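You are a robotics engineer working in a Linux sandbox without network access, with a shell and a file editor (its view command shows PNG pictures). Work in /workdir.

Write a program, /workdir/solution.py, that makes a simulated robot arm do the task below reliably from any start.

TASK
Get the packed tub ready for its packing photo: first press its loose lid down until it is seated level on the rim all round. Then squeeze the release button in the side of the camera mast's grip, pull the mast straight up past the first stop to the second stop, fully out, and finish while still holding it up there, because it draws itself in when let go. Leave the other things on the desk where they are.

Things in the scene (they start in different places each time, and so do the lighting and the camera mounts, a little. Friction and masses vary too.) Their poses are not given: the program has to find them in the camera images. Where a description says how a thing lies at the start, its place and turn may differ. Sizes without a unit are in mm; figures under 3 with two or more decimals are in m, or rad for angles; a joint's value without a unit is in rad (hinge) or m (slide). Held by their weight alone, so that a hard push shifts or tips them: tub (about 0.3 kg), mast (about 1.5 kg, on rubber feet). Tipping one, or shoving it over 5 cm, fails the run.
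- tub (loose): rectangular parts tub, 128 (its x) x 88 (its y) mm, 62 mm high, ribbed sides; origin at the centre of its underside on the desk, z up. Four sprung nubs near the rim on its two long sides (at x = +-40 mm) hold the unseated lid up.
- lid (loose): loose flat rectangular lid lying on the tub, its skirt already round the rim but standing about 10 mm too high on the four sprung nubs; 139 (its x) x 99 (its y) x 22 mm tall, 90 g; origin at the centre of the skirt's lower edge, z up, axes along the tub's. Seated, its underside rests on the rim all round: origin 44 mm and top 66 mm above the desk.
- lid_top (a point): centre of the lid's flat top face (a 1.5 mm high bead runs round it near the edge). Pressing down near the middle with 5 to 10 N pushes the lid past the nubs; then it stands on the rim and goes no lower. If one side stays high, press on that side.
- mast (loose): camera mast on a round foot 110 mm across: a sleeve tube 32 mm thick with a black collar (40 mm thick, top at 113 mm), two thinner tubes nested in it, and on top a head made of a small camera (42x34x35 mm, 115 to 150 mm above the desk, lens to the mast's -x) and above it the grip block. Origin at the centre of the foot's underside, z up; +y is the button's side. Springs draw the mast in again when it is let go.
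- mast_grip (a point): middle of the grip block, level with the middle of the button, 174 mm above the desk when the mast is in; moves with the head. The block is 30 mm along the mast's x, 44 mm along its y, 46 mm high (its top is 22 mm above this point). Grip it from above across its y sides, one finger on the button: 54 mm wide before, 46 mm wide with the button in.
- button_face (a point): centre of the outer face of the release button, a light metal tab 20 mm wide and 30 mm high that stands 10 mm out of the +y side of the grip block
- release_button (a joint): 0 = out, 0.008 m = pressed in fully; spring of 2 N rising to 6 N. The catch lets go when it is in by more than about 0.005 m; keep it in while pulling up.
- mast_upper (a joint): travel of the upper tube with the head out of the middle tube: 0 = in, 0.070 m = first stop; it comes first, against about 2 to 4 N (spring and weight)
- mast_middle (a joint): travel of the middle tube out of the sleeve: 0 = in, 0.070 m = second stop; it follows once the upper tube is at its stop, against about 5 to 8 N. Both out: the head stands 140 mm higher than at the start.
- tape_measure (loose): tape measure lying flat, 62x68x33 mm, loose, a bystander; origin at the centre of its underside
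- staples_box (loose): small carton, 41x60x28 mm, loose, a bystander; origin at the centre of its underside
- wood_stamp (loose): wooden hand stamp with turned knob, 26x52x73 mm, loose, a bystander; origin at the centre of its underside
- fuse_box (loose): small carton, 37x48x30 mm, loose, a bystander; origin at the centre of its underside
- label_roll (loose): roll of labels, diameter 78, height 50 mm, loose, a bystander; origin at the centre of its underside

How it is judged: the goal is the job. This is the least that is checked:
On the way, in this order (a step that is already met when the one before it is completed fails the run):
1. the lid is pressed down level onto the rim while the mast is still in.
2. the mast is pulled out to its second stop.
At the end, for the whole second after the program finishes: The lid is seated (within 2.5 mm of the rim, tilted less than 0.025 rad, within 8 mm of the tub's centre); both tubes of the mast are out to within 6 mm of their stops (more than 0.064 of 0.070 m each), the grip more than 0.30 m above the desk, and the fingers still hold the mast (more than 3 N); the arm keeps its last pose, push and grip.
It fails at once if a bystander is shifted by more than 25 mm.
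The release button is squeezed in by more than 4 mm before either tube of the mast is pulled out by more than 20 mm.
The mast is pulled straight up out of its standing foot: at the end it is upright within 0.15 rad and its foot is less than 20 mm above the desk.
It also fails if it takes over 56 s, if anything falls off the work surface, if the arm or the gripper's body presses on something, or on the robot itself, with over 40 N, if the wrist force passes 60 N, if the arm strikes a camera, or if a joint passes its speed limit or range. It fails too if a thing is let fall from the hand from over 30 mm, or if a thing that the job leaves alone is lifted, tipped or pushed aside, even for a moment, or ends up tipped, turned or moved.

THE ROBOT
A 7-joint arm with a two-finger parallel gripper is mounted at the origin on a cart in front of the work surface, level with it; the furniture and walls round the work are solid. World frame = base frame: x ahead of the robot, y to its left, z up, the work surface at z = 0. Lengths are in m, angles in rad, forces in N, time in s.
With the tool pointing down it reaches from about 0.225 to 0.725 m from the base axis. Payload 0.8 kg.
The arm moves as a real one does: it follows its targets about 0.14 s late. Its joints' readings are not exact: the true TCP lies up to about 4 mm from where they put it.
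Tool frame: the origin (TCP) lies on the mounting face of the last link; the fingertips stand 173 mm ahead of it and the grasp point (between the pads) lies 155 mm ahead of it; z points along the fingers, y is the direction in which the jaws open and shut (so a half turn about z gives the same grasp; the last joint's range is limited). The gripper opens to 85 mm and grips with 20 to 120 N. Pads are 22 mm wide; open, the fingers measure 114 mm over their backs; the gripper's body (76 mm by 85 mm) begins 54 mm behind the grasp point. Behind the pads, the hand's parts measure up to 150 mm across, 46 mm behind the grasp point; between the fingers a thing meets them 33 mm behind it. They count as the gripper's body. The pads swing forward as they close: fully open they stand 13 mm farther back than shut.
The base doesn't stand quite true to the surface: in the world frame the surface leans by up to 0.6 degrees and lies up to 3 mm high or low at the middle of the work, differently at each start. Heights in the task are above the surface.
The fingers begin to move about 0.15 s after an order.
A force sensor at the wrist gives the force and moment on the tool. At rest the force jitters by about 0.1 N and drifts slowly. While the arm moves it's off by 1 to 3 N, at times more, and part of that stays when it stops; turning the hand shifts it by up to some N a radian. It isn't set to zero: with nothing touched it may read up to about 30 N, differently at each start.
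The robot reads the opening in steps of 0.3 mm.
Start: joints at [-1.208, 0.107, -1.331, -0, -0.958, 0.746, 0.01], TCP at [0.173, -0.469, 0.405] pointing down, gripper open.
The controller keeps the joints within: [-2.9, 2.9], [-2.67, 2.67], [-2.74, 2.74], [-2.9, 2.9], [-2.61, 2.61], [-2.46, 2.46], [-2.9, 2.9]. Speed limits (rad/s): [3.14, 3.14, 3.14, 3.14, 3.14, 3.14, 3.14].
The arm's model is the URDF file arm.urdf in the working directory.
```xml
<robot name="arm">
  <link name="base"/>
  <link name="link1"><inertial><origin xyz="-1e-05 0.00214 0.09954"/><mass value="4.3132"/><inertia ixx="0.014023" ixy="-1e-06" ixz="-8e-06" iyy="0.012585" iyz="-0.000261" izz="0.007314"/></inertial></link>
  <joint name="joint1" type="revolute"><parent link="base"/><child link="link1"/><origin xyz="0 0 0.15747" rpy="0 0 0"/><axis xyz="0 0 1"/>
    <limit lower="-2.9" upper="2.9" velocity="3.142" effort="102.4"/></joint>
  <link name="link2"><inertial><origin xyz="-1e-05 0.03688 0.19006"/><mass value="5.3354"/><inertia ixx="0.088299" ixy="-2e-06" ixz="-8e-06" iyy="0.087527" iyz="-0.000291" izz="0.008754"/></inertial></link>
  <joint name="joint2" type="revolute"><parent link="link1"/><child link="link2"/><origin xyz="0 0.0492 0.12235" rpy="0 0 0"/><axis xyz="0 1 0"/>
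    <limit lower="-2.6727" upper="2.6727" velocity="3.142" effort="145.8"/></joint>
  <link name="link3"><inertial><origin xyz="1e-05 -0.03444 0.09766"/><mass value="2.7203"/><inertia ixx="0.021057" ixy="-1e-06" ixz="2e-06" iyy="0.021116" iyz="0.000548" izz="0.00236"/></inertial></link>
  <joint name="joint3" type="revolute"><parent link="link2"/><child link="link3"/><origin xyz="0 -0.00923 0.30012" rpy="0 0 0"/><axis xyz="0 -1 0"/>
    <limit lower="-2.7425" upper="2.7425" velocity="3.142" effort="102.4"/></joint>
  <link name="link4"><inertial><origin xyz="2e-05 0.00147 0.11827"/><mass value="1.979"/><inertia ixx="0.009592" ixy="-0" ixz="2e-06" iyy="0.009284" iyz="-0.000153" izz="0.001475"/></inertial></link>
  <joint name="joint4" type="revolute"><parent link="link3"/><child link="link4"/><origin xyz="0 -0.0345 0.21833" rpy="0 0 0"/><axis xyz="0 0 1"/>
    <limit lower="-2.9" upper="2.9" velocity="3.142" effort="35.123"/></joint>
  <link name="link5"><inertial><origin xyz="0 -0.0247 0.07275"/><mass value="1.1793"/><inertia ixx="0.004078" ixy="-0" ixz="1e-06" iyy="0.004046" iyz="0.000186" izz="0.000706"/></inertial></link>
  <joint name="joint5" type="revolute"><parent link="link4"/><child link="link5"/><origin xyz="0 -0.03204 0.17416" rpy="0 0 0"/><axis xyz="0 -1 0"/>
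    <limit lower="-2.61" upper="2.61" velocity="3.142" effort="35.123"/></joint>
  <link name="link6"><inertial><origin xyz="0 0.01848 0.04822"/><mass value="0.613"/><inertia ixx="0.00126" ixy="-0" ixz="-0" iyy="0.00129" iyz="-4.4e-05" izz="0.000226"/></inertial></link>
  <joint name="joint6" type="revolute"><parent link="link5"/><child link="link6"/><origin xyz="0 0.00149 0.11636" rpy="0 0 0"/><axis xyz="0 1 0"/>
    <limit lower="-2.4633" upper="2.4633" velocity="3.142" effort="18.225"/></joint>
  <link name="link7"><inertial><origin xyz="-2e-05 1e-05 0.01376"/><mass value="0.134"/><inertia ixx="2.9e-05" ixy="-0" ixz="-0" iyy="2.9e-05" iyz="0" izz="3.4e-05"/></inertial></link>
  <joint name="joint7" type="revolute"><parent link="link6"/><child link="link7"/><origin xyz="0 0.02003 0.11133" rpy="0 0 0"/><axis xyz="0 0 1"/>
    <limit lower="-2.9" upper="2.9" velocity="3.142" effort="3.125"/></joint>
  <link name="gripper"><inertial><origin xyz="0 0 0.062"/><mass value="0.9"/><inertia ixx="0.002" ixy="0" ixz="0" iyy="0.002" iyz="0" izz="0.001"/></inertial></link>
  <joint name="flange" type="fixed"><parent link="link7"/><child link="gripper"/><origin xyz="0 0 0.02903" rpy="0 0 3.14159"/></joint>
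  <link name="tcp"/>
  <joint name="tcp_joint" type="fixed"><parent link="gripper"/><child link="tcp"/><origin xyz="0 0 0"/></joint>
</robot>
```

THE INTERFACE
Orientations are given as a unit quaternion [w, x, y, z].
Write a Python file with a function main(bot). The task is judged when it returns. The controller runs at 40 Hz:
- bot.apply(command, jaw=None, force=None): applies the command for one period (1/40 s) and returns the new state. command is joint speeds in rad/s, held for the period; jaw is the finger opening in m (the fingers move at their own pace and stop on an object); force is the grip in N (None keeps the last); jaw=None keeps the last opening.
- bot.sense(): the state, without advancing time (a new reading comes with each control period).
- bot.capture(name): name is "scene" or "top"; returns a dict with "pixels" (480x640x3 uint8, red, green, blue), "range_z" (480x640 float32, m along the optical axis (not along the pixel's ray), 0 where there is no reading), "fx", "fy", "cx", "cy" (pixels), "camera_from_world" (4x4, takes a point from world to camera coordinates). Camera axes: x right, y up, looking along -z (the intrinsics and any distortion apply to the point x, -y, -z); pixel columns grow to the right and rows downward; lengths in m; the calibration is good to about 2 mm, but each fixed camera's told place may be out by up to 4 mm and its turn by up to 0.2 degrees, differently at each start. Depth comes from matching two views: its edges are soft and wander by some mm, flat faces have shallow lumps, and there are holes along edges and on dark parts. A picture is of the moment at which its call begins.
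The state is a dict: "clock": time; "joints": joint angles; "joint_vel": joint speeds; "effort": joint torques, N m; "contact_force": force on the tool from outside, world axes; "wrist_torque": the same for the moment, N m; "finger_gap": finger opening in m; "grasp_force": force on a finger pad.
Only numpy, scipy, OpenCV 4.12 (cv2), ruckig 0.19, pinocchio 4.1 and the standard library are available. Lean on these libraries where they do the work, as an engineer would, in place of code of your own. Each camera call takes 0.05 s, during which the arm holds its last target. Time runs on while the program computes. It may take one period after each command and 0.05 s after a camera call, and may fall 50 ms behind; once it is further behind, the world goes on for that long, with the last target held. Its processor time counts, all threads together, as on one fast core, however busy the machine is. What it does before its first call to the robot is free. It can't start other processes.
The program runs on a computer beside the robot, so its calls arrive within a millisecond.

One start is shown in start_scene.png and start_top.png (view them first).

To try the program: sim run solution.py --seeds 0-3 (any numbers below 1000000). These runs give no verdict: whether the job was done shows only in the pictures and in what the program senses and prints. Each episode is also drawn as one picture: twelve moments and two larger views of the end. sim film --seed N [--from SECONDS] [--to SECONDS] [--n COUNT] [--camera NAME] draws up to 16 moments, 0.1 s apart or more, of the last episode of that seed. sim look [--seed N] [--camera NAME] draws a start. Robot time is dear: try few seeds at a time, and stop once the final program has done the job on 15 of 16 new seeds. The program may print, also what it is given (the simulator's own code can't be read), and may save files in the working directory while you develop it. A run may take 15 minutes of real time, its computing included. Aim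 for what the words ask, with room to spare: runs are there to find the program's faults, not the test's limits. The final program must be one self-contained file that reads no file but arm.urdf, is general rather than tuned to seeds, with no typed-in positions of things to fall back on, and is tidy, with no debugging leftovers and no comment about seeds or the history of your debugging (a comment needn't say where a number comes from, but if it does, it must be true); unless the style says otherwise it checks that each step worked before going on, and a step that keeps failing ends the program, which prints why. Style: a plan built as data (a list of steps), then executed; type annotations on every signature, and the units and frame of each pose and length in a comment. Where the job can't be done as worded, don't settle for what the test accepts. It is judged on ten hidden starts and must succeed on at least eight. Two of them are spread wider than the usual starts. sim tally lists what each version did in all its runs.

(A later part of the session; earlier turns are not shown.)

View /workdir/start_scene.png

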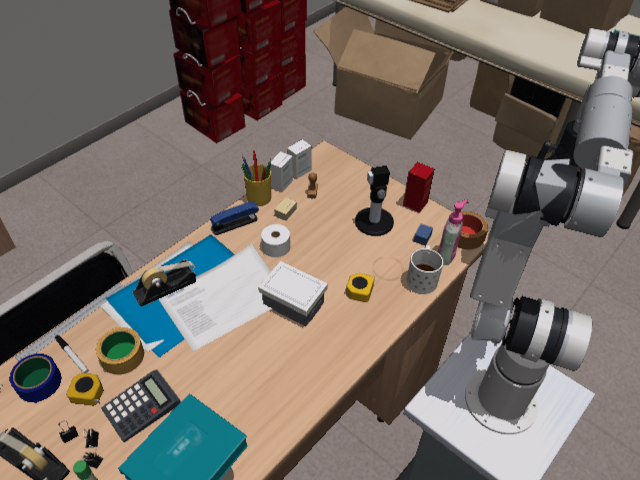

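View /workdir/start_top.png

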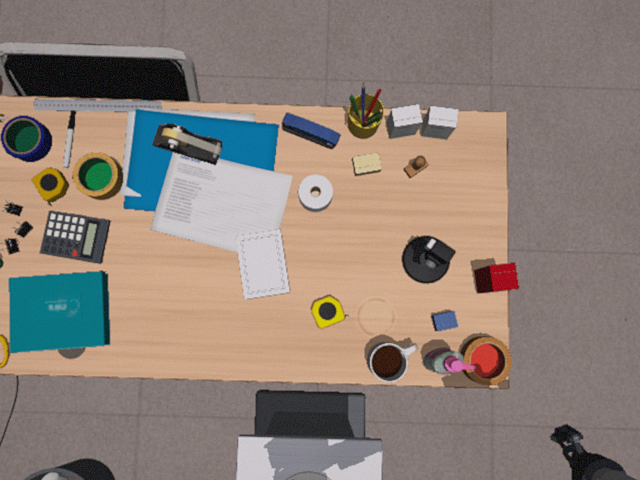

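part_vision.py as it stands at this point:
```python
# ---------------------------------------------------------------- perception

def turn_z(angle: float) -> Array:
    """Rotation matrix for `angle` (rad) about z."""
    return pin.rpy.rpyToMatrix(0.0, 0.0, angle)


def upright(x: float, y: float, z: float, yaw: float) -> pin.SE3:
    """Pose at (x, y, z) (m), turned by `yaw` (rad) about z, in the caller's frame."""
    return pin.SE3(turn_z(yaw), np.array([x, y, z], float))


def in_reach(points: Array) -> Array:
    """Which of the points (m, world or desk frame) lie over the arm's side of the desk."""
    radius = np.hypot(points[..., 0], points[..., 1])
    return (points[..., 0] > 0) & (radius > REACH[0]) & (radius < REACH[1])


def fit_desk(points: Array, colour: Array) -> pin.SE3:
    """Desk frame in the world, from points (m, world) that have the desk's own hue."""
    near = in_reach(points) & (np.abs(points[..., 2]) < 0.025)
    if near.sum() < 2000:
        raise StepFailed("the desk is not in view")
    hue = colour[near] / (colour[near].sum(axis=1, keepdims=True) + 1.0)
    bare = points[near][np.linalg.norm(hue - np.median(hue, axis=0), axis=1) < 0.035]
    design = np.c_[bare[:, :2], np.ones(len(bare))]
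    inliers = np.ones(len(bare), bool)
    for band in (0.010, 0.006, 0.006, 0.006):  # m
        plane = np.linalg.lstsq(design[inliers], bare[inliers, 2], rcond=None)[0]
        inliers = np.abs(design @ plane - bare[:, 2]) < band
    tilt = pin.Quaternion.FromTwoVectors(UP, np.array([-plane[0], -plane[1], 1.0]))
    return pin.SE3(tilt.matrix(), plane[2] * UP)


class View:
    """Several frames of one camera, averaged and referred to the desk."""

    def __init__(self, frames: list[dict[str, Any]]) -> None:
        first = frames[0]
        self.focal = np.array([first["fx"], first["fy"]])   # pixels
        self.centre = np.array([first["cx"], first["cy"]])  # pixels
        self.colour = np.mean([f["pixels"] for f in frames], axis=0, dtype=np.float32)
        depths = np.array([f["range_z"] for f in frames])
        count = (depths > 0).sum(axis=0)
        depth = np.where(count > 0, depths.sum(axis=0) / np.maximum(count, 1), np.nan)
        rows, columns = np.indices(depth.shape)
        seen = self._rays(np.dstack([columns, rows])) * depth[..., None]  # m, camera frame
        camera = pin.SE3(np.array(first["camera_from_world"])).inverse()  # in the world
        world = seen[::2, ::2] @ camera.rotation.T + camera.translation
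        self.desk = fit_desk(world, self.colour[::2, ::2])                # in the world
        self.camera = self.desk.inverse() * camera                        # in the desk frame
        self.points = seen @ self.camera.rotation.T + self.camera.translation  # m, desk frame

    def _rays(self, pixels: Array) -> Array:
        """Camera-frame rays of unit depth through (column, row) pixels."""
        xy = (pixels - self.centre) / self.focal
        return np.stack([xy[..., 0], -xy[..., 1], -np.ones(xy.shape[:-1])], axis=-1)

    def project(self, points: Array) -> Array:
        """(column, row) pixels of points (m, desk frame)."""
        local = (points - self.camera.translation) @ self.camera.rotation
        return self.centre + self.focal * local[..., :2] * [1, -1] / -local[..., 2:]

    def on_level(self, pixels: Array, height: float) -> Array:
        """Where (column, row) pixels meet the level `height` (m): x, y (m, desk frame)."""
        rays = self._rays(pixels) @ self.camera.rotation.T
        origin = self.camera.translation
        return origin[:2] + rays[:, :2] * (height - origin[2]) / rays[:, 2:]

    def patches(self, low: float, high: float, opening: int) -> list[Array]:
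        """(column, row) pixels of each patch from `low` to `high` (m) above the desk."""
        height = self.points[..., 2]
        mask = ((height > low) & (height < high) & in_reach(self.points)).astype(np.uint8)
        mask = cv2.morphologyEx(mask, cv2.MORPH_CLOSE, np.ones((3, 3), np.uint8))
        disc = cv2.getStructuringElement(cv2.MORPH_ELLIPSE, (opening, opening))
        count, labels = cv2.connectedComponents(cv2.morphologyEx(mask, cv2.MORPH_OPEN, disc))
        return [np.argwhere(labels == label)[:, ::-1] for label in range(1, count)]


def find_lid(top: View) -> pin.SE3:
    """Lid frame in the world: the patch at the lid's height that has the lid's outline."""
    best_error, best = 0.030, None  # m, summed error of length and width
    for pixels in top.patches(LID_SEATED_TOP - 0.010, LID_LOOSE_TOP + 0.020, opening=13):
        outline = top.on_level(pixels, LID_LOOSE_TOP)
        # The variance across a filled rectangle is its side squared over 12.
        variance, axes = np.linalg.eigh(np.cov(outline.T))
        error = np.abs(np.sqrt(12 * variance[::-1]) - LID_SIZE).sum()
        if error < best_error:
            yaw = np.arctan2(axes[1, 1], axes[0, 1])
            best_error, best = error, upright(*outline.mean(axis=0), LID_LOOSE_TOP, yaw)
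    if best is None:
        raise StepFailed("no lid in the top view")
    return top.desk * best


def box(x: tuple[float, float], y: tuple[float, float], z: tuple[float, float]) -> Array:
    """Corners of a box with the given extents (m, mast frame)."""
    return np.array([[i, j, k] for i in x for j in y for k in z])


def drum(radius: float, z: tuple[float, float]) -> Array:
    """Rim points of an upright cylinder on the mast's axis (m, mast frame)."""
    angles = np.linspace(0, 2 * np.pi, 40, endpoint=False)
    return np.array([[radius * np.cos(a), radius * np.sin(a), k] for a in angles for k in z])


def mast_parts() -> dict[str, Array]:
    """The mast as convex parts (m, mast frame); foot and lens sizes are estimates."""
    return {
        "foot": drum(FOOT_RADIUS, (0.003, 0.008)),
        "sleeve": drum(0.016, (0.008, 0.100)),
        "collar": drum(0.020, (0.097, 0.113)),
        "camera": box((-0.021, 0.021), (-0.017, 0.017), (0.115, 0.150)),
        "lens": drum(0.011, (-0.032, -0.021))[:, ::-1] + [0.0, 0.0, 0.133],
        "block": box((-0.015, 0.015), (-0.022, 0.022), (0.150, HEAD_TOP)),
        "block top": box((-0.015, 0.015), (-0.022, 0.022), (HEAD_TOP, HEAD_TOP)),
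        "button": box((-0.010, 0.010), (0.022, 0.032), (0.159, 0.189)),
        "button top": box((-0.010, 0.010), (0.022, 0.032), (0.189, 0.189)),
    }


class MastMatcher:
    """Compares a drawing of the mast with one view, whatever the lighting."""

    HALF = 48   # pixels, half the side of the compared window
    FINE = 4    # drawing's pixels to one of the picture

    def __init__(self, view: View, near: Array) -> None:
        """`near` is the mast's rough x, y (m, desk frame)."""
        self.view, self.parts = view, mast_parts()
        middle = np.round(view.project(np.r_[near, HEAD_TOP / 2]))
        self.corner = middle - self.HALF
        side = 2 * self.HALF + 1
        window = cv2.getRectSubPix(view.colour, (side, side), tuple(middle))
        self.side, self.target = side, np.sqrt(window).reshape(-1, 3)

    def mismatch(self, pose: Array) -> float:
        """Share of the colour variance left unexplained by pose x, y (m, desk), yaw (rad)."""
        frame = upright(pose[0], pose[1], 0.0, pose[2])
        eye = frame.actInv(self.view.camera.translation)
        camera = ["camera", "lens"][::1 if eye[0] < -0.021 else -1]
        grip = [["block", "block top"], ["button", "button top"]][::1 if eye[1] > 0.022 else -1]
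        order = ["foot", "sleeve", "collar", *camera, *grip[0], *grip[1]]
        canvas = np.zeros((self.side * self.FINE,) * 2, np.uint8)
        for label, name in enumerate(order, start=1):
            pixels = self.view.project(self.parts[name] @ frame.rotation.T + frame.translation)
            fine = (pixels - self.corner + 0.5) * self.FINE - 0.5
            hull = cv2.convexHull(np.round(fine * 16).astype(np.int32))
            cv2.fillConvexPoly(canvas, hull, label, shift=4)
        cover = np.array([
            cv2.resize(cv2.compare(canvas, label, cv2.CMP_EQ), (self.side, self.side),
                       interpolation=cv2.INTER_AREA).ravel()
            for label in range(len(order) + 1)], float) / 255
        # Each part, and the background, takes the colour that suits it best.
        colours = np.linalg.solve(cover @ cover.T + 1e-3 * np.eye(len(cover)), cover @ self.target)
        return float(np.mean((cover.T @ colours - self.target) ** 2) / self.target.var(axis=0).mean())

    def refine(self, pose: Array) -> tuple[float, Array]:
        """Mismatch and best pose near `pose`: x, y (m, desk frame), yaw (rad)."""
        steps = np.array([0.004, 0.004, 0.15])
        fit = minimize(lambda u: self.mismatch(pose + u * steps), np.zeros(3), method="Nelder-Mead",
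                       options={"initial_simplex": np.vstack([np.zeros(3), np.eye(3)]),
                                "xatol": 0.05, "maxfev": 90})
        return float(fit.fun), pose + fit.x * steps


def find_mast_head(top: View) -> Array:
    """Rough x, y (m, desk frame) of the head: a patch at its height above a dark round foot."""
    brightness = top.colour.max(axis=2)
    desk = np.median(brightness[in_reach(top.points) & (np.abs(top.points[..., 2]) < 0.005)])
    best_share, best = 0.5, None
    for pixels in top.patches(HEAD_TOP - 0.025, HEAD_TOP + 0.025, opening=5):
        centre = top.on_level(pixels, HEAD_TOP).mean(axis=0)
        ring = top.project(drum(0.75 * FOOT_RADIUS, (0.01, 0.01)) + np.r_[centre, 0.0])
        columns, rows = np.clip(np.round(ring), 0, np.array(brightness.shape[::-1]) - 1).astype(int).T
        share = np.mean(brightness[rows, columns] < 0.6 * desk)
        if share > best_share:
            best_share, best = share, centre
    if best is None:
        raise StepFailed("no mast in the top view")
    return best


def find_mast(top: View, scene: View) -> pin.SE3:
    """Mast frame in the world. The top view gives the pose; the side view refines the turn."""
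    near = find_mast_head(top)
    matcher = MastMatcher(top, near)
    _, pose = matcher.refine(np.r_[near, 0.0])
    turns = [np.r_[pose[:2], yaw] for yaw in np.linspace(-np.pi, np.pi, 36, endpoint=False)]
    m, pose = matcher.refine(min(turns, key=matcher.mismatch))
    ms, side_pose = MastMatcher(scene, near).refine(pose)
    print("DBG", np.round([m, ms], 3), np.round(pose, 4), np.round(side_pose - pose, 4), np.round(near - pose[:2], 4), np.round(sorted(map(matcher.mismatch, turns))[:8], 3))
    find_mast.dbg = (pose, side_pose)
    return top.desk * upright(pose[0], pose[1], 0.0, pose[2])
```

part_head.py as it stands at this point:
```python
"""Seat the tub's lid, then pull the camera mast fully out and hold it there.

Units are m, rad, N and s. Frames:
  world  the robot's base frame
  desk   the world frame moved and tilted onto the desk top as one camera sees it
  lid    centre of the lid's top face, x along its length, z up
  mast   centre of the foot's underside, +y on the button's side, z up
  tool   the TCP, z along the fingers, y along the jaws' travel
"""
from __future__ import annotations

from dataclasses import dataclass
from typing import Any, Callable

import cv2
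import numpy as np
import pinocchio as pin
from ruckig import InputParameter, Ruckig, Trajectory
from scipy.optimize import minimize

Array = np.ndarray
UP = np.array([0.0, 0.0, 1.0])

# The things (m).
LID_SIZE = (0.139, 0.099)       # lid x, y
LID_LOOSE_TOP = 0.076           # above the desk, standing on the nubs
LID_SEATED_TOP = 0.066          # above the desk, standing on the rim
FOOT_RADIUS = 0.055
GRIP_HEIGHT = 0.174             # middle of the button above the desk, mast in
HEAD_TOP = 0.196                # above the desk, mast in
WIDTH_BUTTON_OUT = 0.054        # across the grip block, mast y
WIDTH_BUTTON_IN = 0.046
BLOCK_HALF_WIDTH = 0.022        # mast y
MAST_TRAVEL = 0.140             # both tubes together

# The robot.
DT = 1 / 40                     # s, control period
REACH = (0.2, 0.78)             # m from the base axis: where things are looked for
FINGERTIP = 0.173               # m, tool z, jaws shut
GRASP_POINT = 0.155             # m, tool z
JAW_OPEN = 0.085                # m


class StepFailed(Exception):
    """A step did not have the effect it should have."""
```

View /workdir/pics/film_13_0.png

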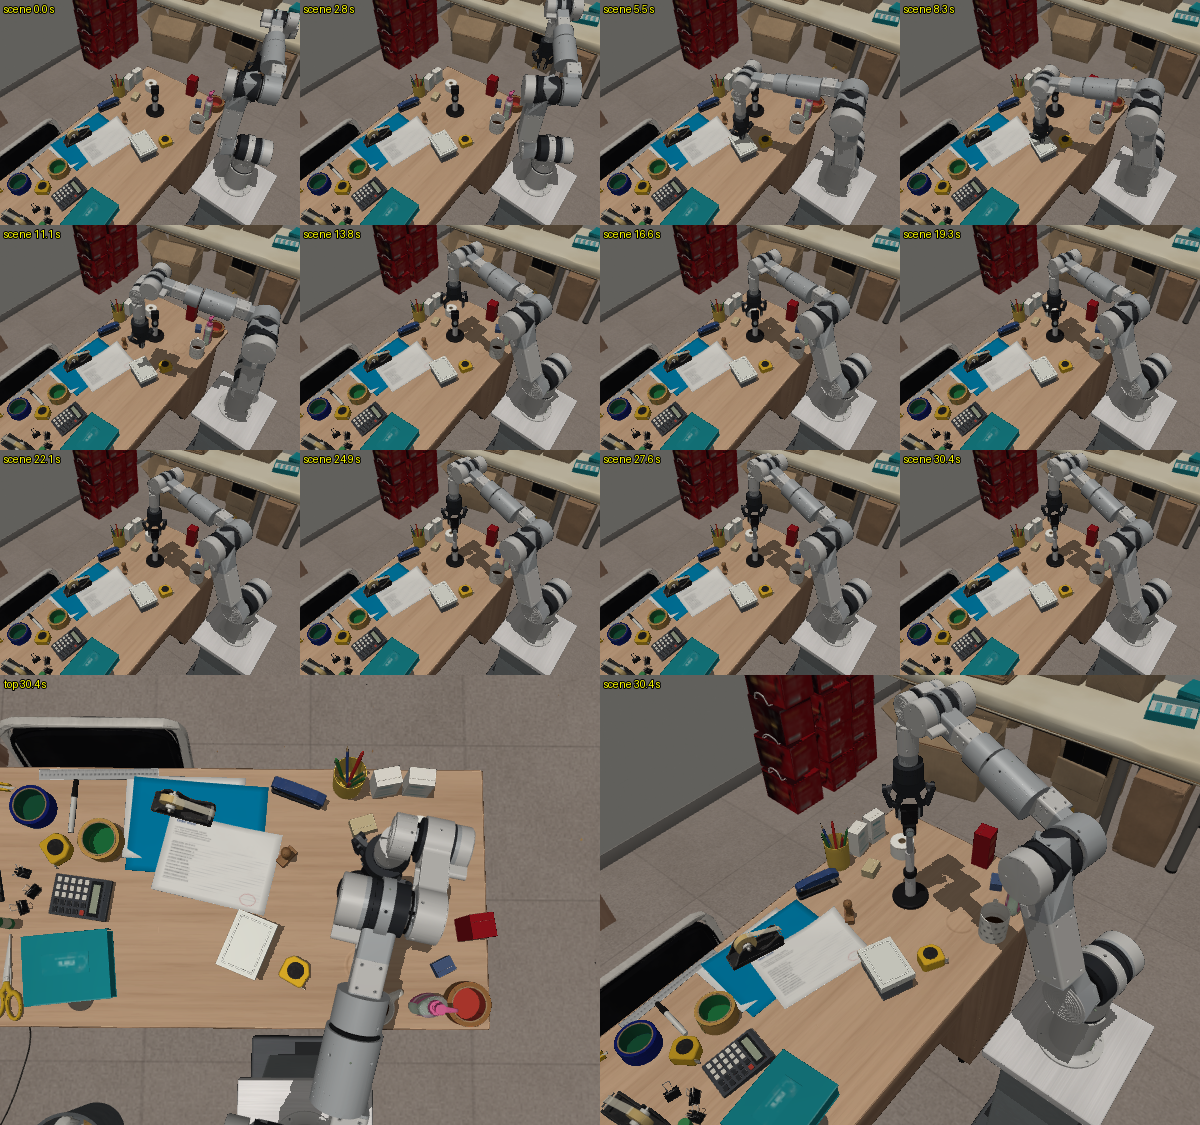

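```bash
cd /workdir; python3 - <<'E'
s=open('part_vision.py').read()
a=s.index('    m, pose = matcher.refine(min(')
s=s[:a]+'''    _, pose = matcher.refine(min(turns, key=matcher.mismatch))
    difference = MastMatcher(scene, near).refine(pose)[2] - pose[2]
    if abs(difference) < 0.2:  # rad; beyond this the side view is taken to be obstructed
        pose[2] += difference / 3
    return top.desk * upright(pose[0], pose[1], 0.0, pose[2])


'''
s=s.replace('_, pose = matcher','pose = matcher').replace('-> tuple[float, Array]:\n        """Mismatch and best pose','-> Array:\n        """Best pose').replace('return float(fit.fun), pose','return pose')
open('part_vision.py','w').write(s)
s=open('part_head.py').read()
s=s.replace('BLOCK_HALF_WIDTH = 0.022        # mast y\n','').replace('MAST_TRAVEL = 0.140             # both tubes together\n','''FIRST_STOP = 0.070              # the head's travel
SECOND_STOP = 0.140
''').replace('import dataclass','import dataclass, field')
s=s.replace('''JAW_OPEN = 0.085                # m
''','''JAW_OPEN = 0.085                # m

# The job.
TRAVEL_HEIGHT = 0.27            # m, fingertips above the desk between places
PRESS_FORCE = 15.0              # N on the lid
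PRESS_SPOTS = ((0.035, 0.018), (-0.035, 0.018), (-0.035, -0.018), (0.035, -0.018))  # m, lid x, y
SQUEEZE_FORCE = 20.0            # N, while closing on the button
HOLD_FORCE = 35.0               # N, while pulling
STOP_LOAD = 2.5                 # N on top of the springs' pull; too little to lift the foot
''')
open('part_head.py','w').write(s)
E
cat > part_job.py <<'E'
# --------------------------------------------------------------------- steps

@dataclass
class Job:
    """What the steps share."""

    arm: Arm
    lid: pin.SE3 = field(default_factory=pin.SE3.Identity)   # in the world, as seen loose
    mast: pin.SE3 = field(default_factory=pin.SE3.Identity)  # in the world
    lid_touch: float = 0.0   # m, lid z: where the loose lid was first felt
    lid_level: float = 0.0   # m, lid z: where it stopped sinking
    held_at: Array = field(default_factory=lambda: np.zeros(3))  # m, world: TCP with the mast in


def hand_over(frame: pin.SE3, x: float, y: float, z: float) -> pin.SE3:
    """Tool pose in the world: TCP at (x, y, z) (m) of `frame`, fingers down, jaws along its y."""
    return frame * pin.SE3(np.diag([1.0, -1.0, -1.0]), np.array([x, y, z]))


def beyond(force: Array, band: float) -> Array:
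    """The part of `force` (N) that exceeds +-`band` (N)."""
    return force - np.clip(force, -band, band)


def survey(job: Job) -> None:
    """Find the lid and the mast."""
    top, scene = (View([job.arm.bot.capture(name) for _ in range(4)]) for name in ("top", "scene"))
    job.lid, job.mast = find_lid(top), find_mast(top, scene)


def rise(job: Job) -> None:
    """Lift the hand straight up to travel height."""
    x, y, _ = job.arm.target.translation
    job.arm.line_to(np.array([x, y, TRAVEL_HEIGHT + FINGERTIP]))


def go_over_lid(job: Job) -> None:
    """Bring the shut fingers to just above the middle of the lid."""
    job.arm.swing_to(hand_over(job.lid, 0, 0, TRAVEL_HEIGHT - LID_LOOSE_TOP + FINGERTIP), jaw=0.0)
    job.arm.line_to(job.lid.act((0.020 + FINGERTIP) * UP), guard=12.0)


def press(job: Job) -> tuple[float, float]:
    """Press down from where the hand is; fingertip heights at touch and at rest (m, lid z)."""
    arm, up = job.arm, job.lid.rotation[:, 2]
    arm.zero_force()
    touch, firm = None, 0
    for _ in range(round(6.0 / DT)):
        height = job.lid.actInv(arm.position)[2] - FINGERTIP
        push = arm.force @ up
        touch = (height if touch is None else touch) if push > 2.0 else (touch if firm or
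                 (touch is not None and touch - height > 0.002) else None)
        firm = firm + 1 if push > PRESS_FORCE - 2.0 else 0
        if firm * DT >= 0.2:
            return touch, height
        if height < -0.030:
            raise StepFailed("the fingers did not meet the lid")
        arm.shift(-up * DT * np.clip(0.001 * (PRESS_FORCE - push), -0.012, 0.012))
    raise StepFailed("the push on the lid did not settle")


def hop(job: Job, x: float, y: float, height: float) -> None:
    """Lift the fingertips to `height` and move them to x, y (m, lid frame)."""
    here = job.lid.actInv(job.arm.target.translation)
    for spot in (here[:2], (x, y)):
        job.arm.line_to(job.lid.act(np.r_[spot, height + FINGERTIP]))


def press_middle(job: Job) -> None:
    """Push the lid past the nubs."""
    job.lid_touch, job.lid_level = press(job)


def press_all_round(job: Job) -> None:
    """Press near each nub, and check that the lid lies low, level and solid on the rim."""
    heights = []
    for x, y in PRESS_SPOTS:
        hop(job, x, y, job.lid_level + 0.008)
        heights.append(press(job))
    touches, rests = np.array(heights).T
    plane = np.linalg.lstsq(np.c_[PRESS_SPOTS, np.ones(len(rests))], rests, rcond=None)[0]
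    job.lid_level = plane[2]
    sunk, tilt, give = job.lid_touch - plane[2], np.hypot(*plane[:2]), np.max(touches - rests)
    found = f"sunk {sunk * 1000:.1f} mm, tilt {tilt:.3f} rad, give {give * 1000:.1f} mm"
    if sunk < 0.006 or tilt > 0.02 or give > 0.002:
        raise StepFailed(f"the lid is not seated: {found}")
    print(f"lid seated: {found}")


def go_over_mast(job: Job) -> None:
    """Open the hand above the mast, whose height is corrected by the one felt on the lid."""
    error = job.lid_level - (LID_SEATED_TOP - LID_LOOSE_TOP)  # m
    job.mast = job.mast * upright(0.0, 0.0, error, 0.0)
    middle = WIDTH_BUTTON_OUT / 2 - BLOCK_HALF_WIDTH          # m, mast y
    job.arm.swing_to(hand_over(job.mast, 0, middle, TRAVEL_HEIGHT + FINGERTIP), jaw=JAW_OPEN)
    job.arm.hold(0.3)
    if job.arm.state["finger_gap"] < JAW_OPEN - 0.004:
        raise StepFailed("the jaws did not open")


def straddle_grip(job: Job) -> None:
    """Lower the open fingers until their pads are level with the button."""
    x, y, _ = job.mast.actInv(job.arm.target.translation)
    job.arm.line_to(job.mast.act(np.array([x, y, GRIP_HEIGHT + GRASP_POINT])), speed=0.08, guard=7.0)


def squeeze_button(job: Job) -> None:
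    """Close slowly, giving way sideways so that the mast is not pushed over."""
    arm, across = job.arm, job.mast.rotation[:, 1]
    arm.zero_force()
    jaw = JAW_OPEN
    for _ in range(round(9.0 / DT)):
        side = beyond(arm.force @ across, 0.4)
        closing = DT * 0.011 * np.clip(1.0 - abs(side) / 1.5, 0.2, 1.0)  # m
        jaw -= closing
        # As the button sinks, the middle of the grip moves away from it by half as much.
        follow = closing / 2 if WIDTH_BUTTON_IN < jaw < WIDTH_BUTTON_OUT else 0.0
        arm.shift(across * (DT * np.clip(0.004 * side, -0.01, 0.01) - follow), jaw, SQUEEZE_FORCE)
        if jaw < WIDTH_BUTTON_IN - 0.005:
            break
    arm.hold(0.5, jaw=WIDTH_BUTTON_IN - 0.015, grip=HOLD_FORCE)
    gap, grip = arm.state["finger_gap"], arm.state["grasp_force"]
    if not -0.005 < gap - WIDTH_BUTTON_IN < 0.001 or grip < SQUEEZE_FORCE / 2:
        raise StepFailed(f"the button is not in: gap {gap * 1000:.1f} mm, grip {grip:.0f} N")
    job.held_at = arm.position


def open_jaws(job: Job) -> None:
    """Let go of the grip."""
    job.arm.hold(0.8, jaw=JAW_OPEN)


def draw(job: Job, speed: float) -> tuple[float, float]:
    """One period along the mast at `speed` (m/s), yielding sideways; travel (m) and pull (N)."""
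    arm, axes = job.arm, job.mast.rotation
    sideways = np.clip(0.001 * beyond((arm.force @ axes)[:2], 0.7), -0.002, 0.002)  # m/s, mast x, y
    arm.shift(axes @ np.r_[sideways, speed] * DT)
    return (arm.position - job.held_at) @ axes[:, 2], -arm.force @ axes[:, 2]


def pull_out(job: Job) -> None:
    """Pull past the first stop until the second is felt, then rest lightly against it."""
    travel, pulls, springs = 0.0, [], None
    for tick in range(round(14.0 / DT)):
        cruise = min(0.035, 0.005 + 0.04 * tick * DT)  # m/s
        travel, pull = draw(job, np.clip(1.5 * (SECOND_STOP - 0.006 - travel), 0.005, cruise))
        pulls.append(pull)
        recent = np.mean(pulls[-4:])
        if travel < FIRST_STOP - 0.010 and np.mean(pulls[-12:]) > 10.0:
            raise StepFailed("the catch has not let go")
        if springs is None and travel > SECOND_STOP - 0.007:
            springs = np.median(pulls[-30:])
        if springs is not None and recent > springs + STOP_LOAD - 0.5:
            break
        if travel > SECOND_STOP + 0.010:
            raise StepFailed("the second stop was not felt")
    else:
        raise StepFailed(f"the mast stuck after {travel * 1000:.0f} mm")
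    for _ in range(round(2.0 / DT)):
        travel, pull = draw(job, np.clip(0.0008 * (springs + STOP_LOAD - pull), -0.004, 0.003))
    if travel < SECOND_STOP - 0.004:
        raise StepFailed(f"the mast stopped short, after {travel * 1000:.0f} mm")


def lower_mast(job: Job) -> None:
    """Guide the mast back in."""
    job.arm.line_to(job.held_at, speed=0.07)


def confirm_hold(job: Job) -> None:
    """Check that the mast is still out and hanging on the fingers."""
    arm, up = job.arm, job.mast.rotation[:, 2]
    pull = -arm.hold(0.3) @ up
    travel, grip = (arm.position - job.held_at) @ up, arm.state["grasp_force"]
    found = f"travel {travel * 1000:.1f} mm, pull {pull:.1f} N, grip {grip:.0f} N"
    if travel < SECOND_STOP - 0.004 or pull < 3.0 or grip < SQUEEZE_FORCE / 2:
        raise StepFailed(f"the mast is not held out: {found}")
    print(f"mast held out: {found}")


# ---------------------------------------------------------------------- plan

@dataclass(frozen=True)
class Step:
    """An action that raises StepFailed if its check fails; `recovery` runs before a new try."""

    name: str
    action: Callable[[Job], None]
    tries: int = 1
    recovery: tuple[Callable[[Job], None], ...] = ()


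PLAN = [
    Step("find the lid and the mast", survey, tries=3),
    Step("rise to travel height", rise),
    Step("move over the lid", go_over_lid),
    Step("press the lid's middle", press_middle),
    Step("press the lid all round", press_all_round, tries=2),
    Step("rise from the lid", rise),
    Step("move over the mast", go_over_mast),
    Step("straddle the grip", straddle_grip),
    Step("squeeze the button", squeeze_button, tries=2, recovery=(open_jaws,)),
    Step("pull the mast out", pull_out, tries=2, recovery=(lower_mast, open_jaws, squeeze_button)),
    Step("hold the mast out", confirm_hold),
]


def execute(step: Step, job: Job) -> bool:
    """Try a step until it works or its tries are used up."""
    for attempt in range(step.tries):
        try:
            for action in (*(step.recovery if attempt else ()), step.action):
                action(job)
            return True
        except StepFailed as failure:
            print(f"{step.name}, try {attempt + 1} of {step.tries}: {failure}")
    return False


def main(bot: Any) -> None:
    """Run the plan, ending at the first step that keeps failing."""
    job = Job(Arm(bot))
    for step in PLAN:
        if not execute(step, job):
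            print(f"stopped: could not {step.name}")
            return
    print("done")
E
python3 - <<'E'
s=open('part_job.py').read()
a=s.index('    touch, firm = None, 0'); b=s.index('        if height < -0.030')
s=s[:a]+'''    heights, pushes = [], []
    for _ in range(round(6.0 / DT)):
        height, push = job.lid.actInv(arm.position)[2] - FINGERTIP, arm.force @ up
        heights.append(height)
        pushes.append(push)
        if min(pushes[-8:]) > PRESS_FORCE - 2.0:
            felt = np.convolve(pushes, np.ones(3) / 3, mode="same") > 2.0  # N
            return heights[np.argmax(felt)], height
'''+s[b:]
open('part_job.py','w').write(s)
s=open('part_head.py').read()
s=s.replace('FIRST_STOP =','BLOCK_HALF_WIDTH = 0.022        # mast y\nFIRST_STOP =')
open('part_head.py','w').write(s)
E
cat part_head.py part_vision.py part_arm.py part_job.py > solution.py
cat > harness.py <<'E'

import pickle
_main,_exec=main,execute
class Log:
    def __init__(s,bot): s.b=bot; s.L=[]; s.job=None; s.tag=''; s.C=[]
    def sense(s): return s.b.sense()
    def capture(s,n): c=s.b.capture(n); s.C.append(c); return c
    def apply(s,c,jaw=None,force=None):
        st=s.b.apply(c,jaw=jaw,force=force); a=s.job.arm
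        s.L.append(dict(st,tag=s.tag,pc=a.forward(a.joints+c*DT).translation,p=a.forward(st['joints']).translation,f=st['contact_force']-a.force_zero)); return st
def execute(step,job):
    job.arm.bot.job=job; job.arm.bot.tag=step.action.__name__; return _exec(step,job)
def main(bot):
    b=Log(bot); _main(b); j=b.job; b.tag='after'; j.arm.hold(1.0)
    for n in('top','scene'):
        for _ in range(4): b.capture(n)
    tag="%03d_%03d"%(j.mast.translation[0]*1000,-j.mast.translation[1]*1000)
    R=j.mast.rotation; sq=[r for r in b.L if r['tag']=='squeeze_button']; pl=[r for r in b.L if r['tag']=='pull_out']
    print('TAG',tag,'lid',j.lid.translation.round(3),'level',round(j.lid_level*1000,1),'held',(j.mast.actInv(j.held_at)*1000).round(1),'side',[np.abs([r['f']@R for r in x]).max(0).round(1) for x in(sq,pl) if x],'gap',b.L[-1]['finger_gap'],'end',((b.L[-1]['p']-j.held_at)@R*1000).round(1),(b.L[-1]['f']@R).round(1))
    pickle.dump((b.L,j.lid.homogeneous,j.mast.homogeneous),open(f'logs/{tag}.pkl','wb')); pickle.dump(b.C,open(f'logs/{tag}.cam','wb'))
E
mkdir -p logs; cat solution.py harness.py > dev.py; sim run dev.py --seeds 6-9
```

```text
seed 6: ran (45.28 s, 0.88 s of it while the program computed)
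  peaks (forces smoothed over 0.04 s; joint_speed as a share of its limit): {'wrist_N': 14.88, 'joint_speed': 0.38}
  printed:
    lid seated: sunk 9.4 mm, tilt 0.004 rad, give 0.3 mm
    mast held out: travel 140.6 mm, pull 8.6 N, grip 39 N
    done
    TAG 675_133 lid [0.451 0.219 0.086] level -16.7 held [2.000e-01 2.100e+00 3.304e+02] side [array([1.4, 2.4, 4.2]), array([ 1.3,  2.6, 15.3])] gap 0.043722 end [ -0.   -0.2 139.8] [-0.8 -3.  -7.4]
seed 7: ran (45.63 s, 0.8 s of it while the program computed)
  peaks (forces smoothed over 0.04 s; joint_speed as a share of its limit): {'wrist_N': 15.64, 'joint_speed': 0.38}
  printed:
    lid seated: sunk 9.4 mm, tilt 0.006 rad, give 0.2 mm
    mast held out: travel 140.6 mm, pull 8.8 N, grip 38 N
    done
    TAG 604_075 lid [0.418 0.158 0.08 ] level -12.3 held [  0.5   3.  336.9] side [array([ 1.9,  1.6, 10.4]), array([ 3.4,  1.4, 12.9])] gap 0.043375 end [ 6.000e-01 -1.000e-01  1.399e+02] [-0.7 -0.1 -7.6]
seed 8: ran (44.83 s, 0.7 s of it while the program computed)
  peaks (forces smoothed over 0.04 s; joint_speed as a share of its limit): {'wrist_N': 15.1, 'joint_speed': 0.38}
  printed:
    lid seated: sunk 9.4 mm, tilt 0.002 rad, give 0.3 mm
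    mast held out: travel 140.6 mm, pull 9.3 N, grip 38 N
    done
    TAG 647_251 lid [0.37  0.337 0.073] level -7.3 held [  0.7   5.3 331.3] side [array([3.4, 2.1, 6.6]), array([ 3.2,  1.6, 14.6])] gap 0.043722 end [ -0.2   0.6 139.7] [-0.9 -0.9 -7.4]
seed 9: ran (45.2 s, 0.75 s of it while the program computed)
  peaks (forces smoothed over 0.04 s; joint_speed as a share of its limit): {'wrist_N': 14.95, 'joint_speed': 0.38}
  printed:
    lid seated: sunk 9.3 mm, tilt 0.001 rad, give 0.3 mm
    mast held out: travel 140.7 mm, pull 8.0 N, grip 38 N
    done
    TAG 426_059 lid [0.497 0.156 0.07 ] level -5.1 held [  0.6   0.6 335. ] side [array([ 2.1,  1.1, 10.8]), array([ 2.4,  1.9, 14.1])] gap 0.043722 end [ -1.    0.6 140.8] [-0.5 -1.1 -8. ]
seed 6 drawn, picture: /workdir/pics/film_17_6.png
seed 7 drawn, picture: /workdir/pics/film_17_7.png
seed 8 drawn, picture: /workdir/pics/film_17_8.png
seed 9 drawn, picture: /workdir/pics/film_17_9.png
4 run
```

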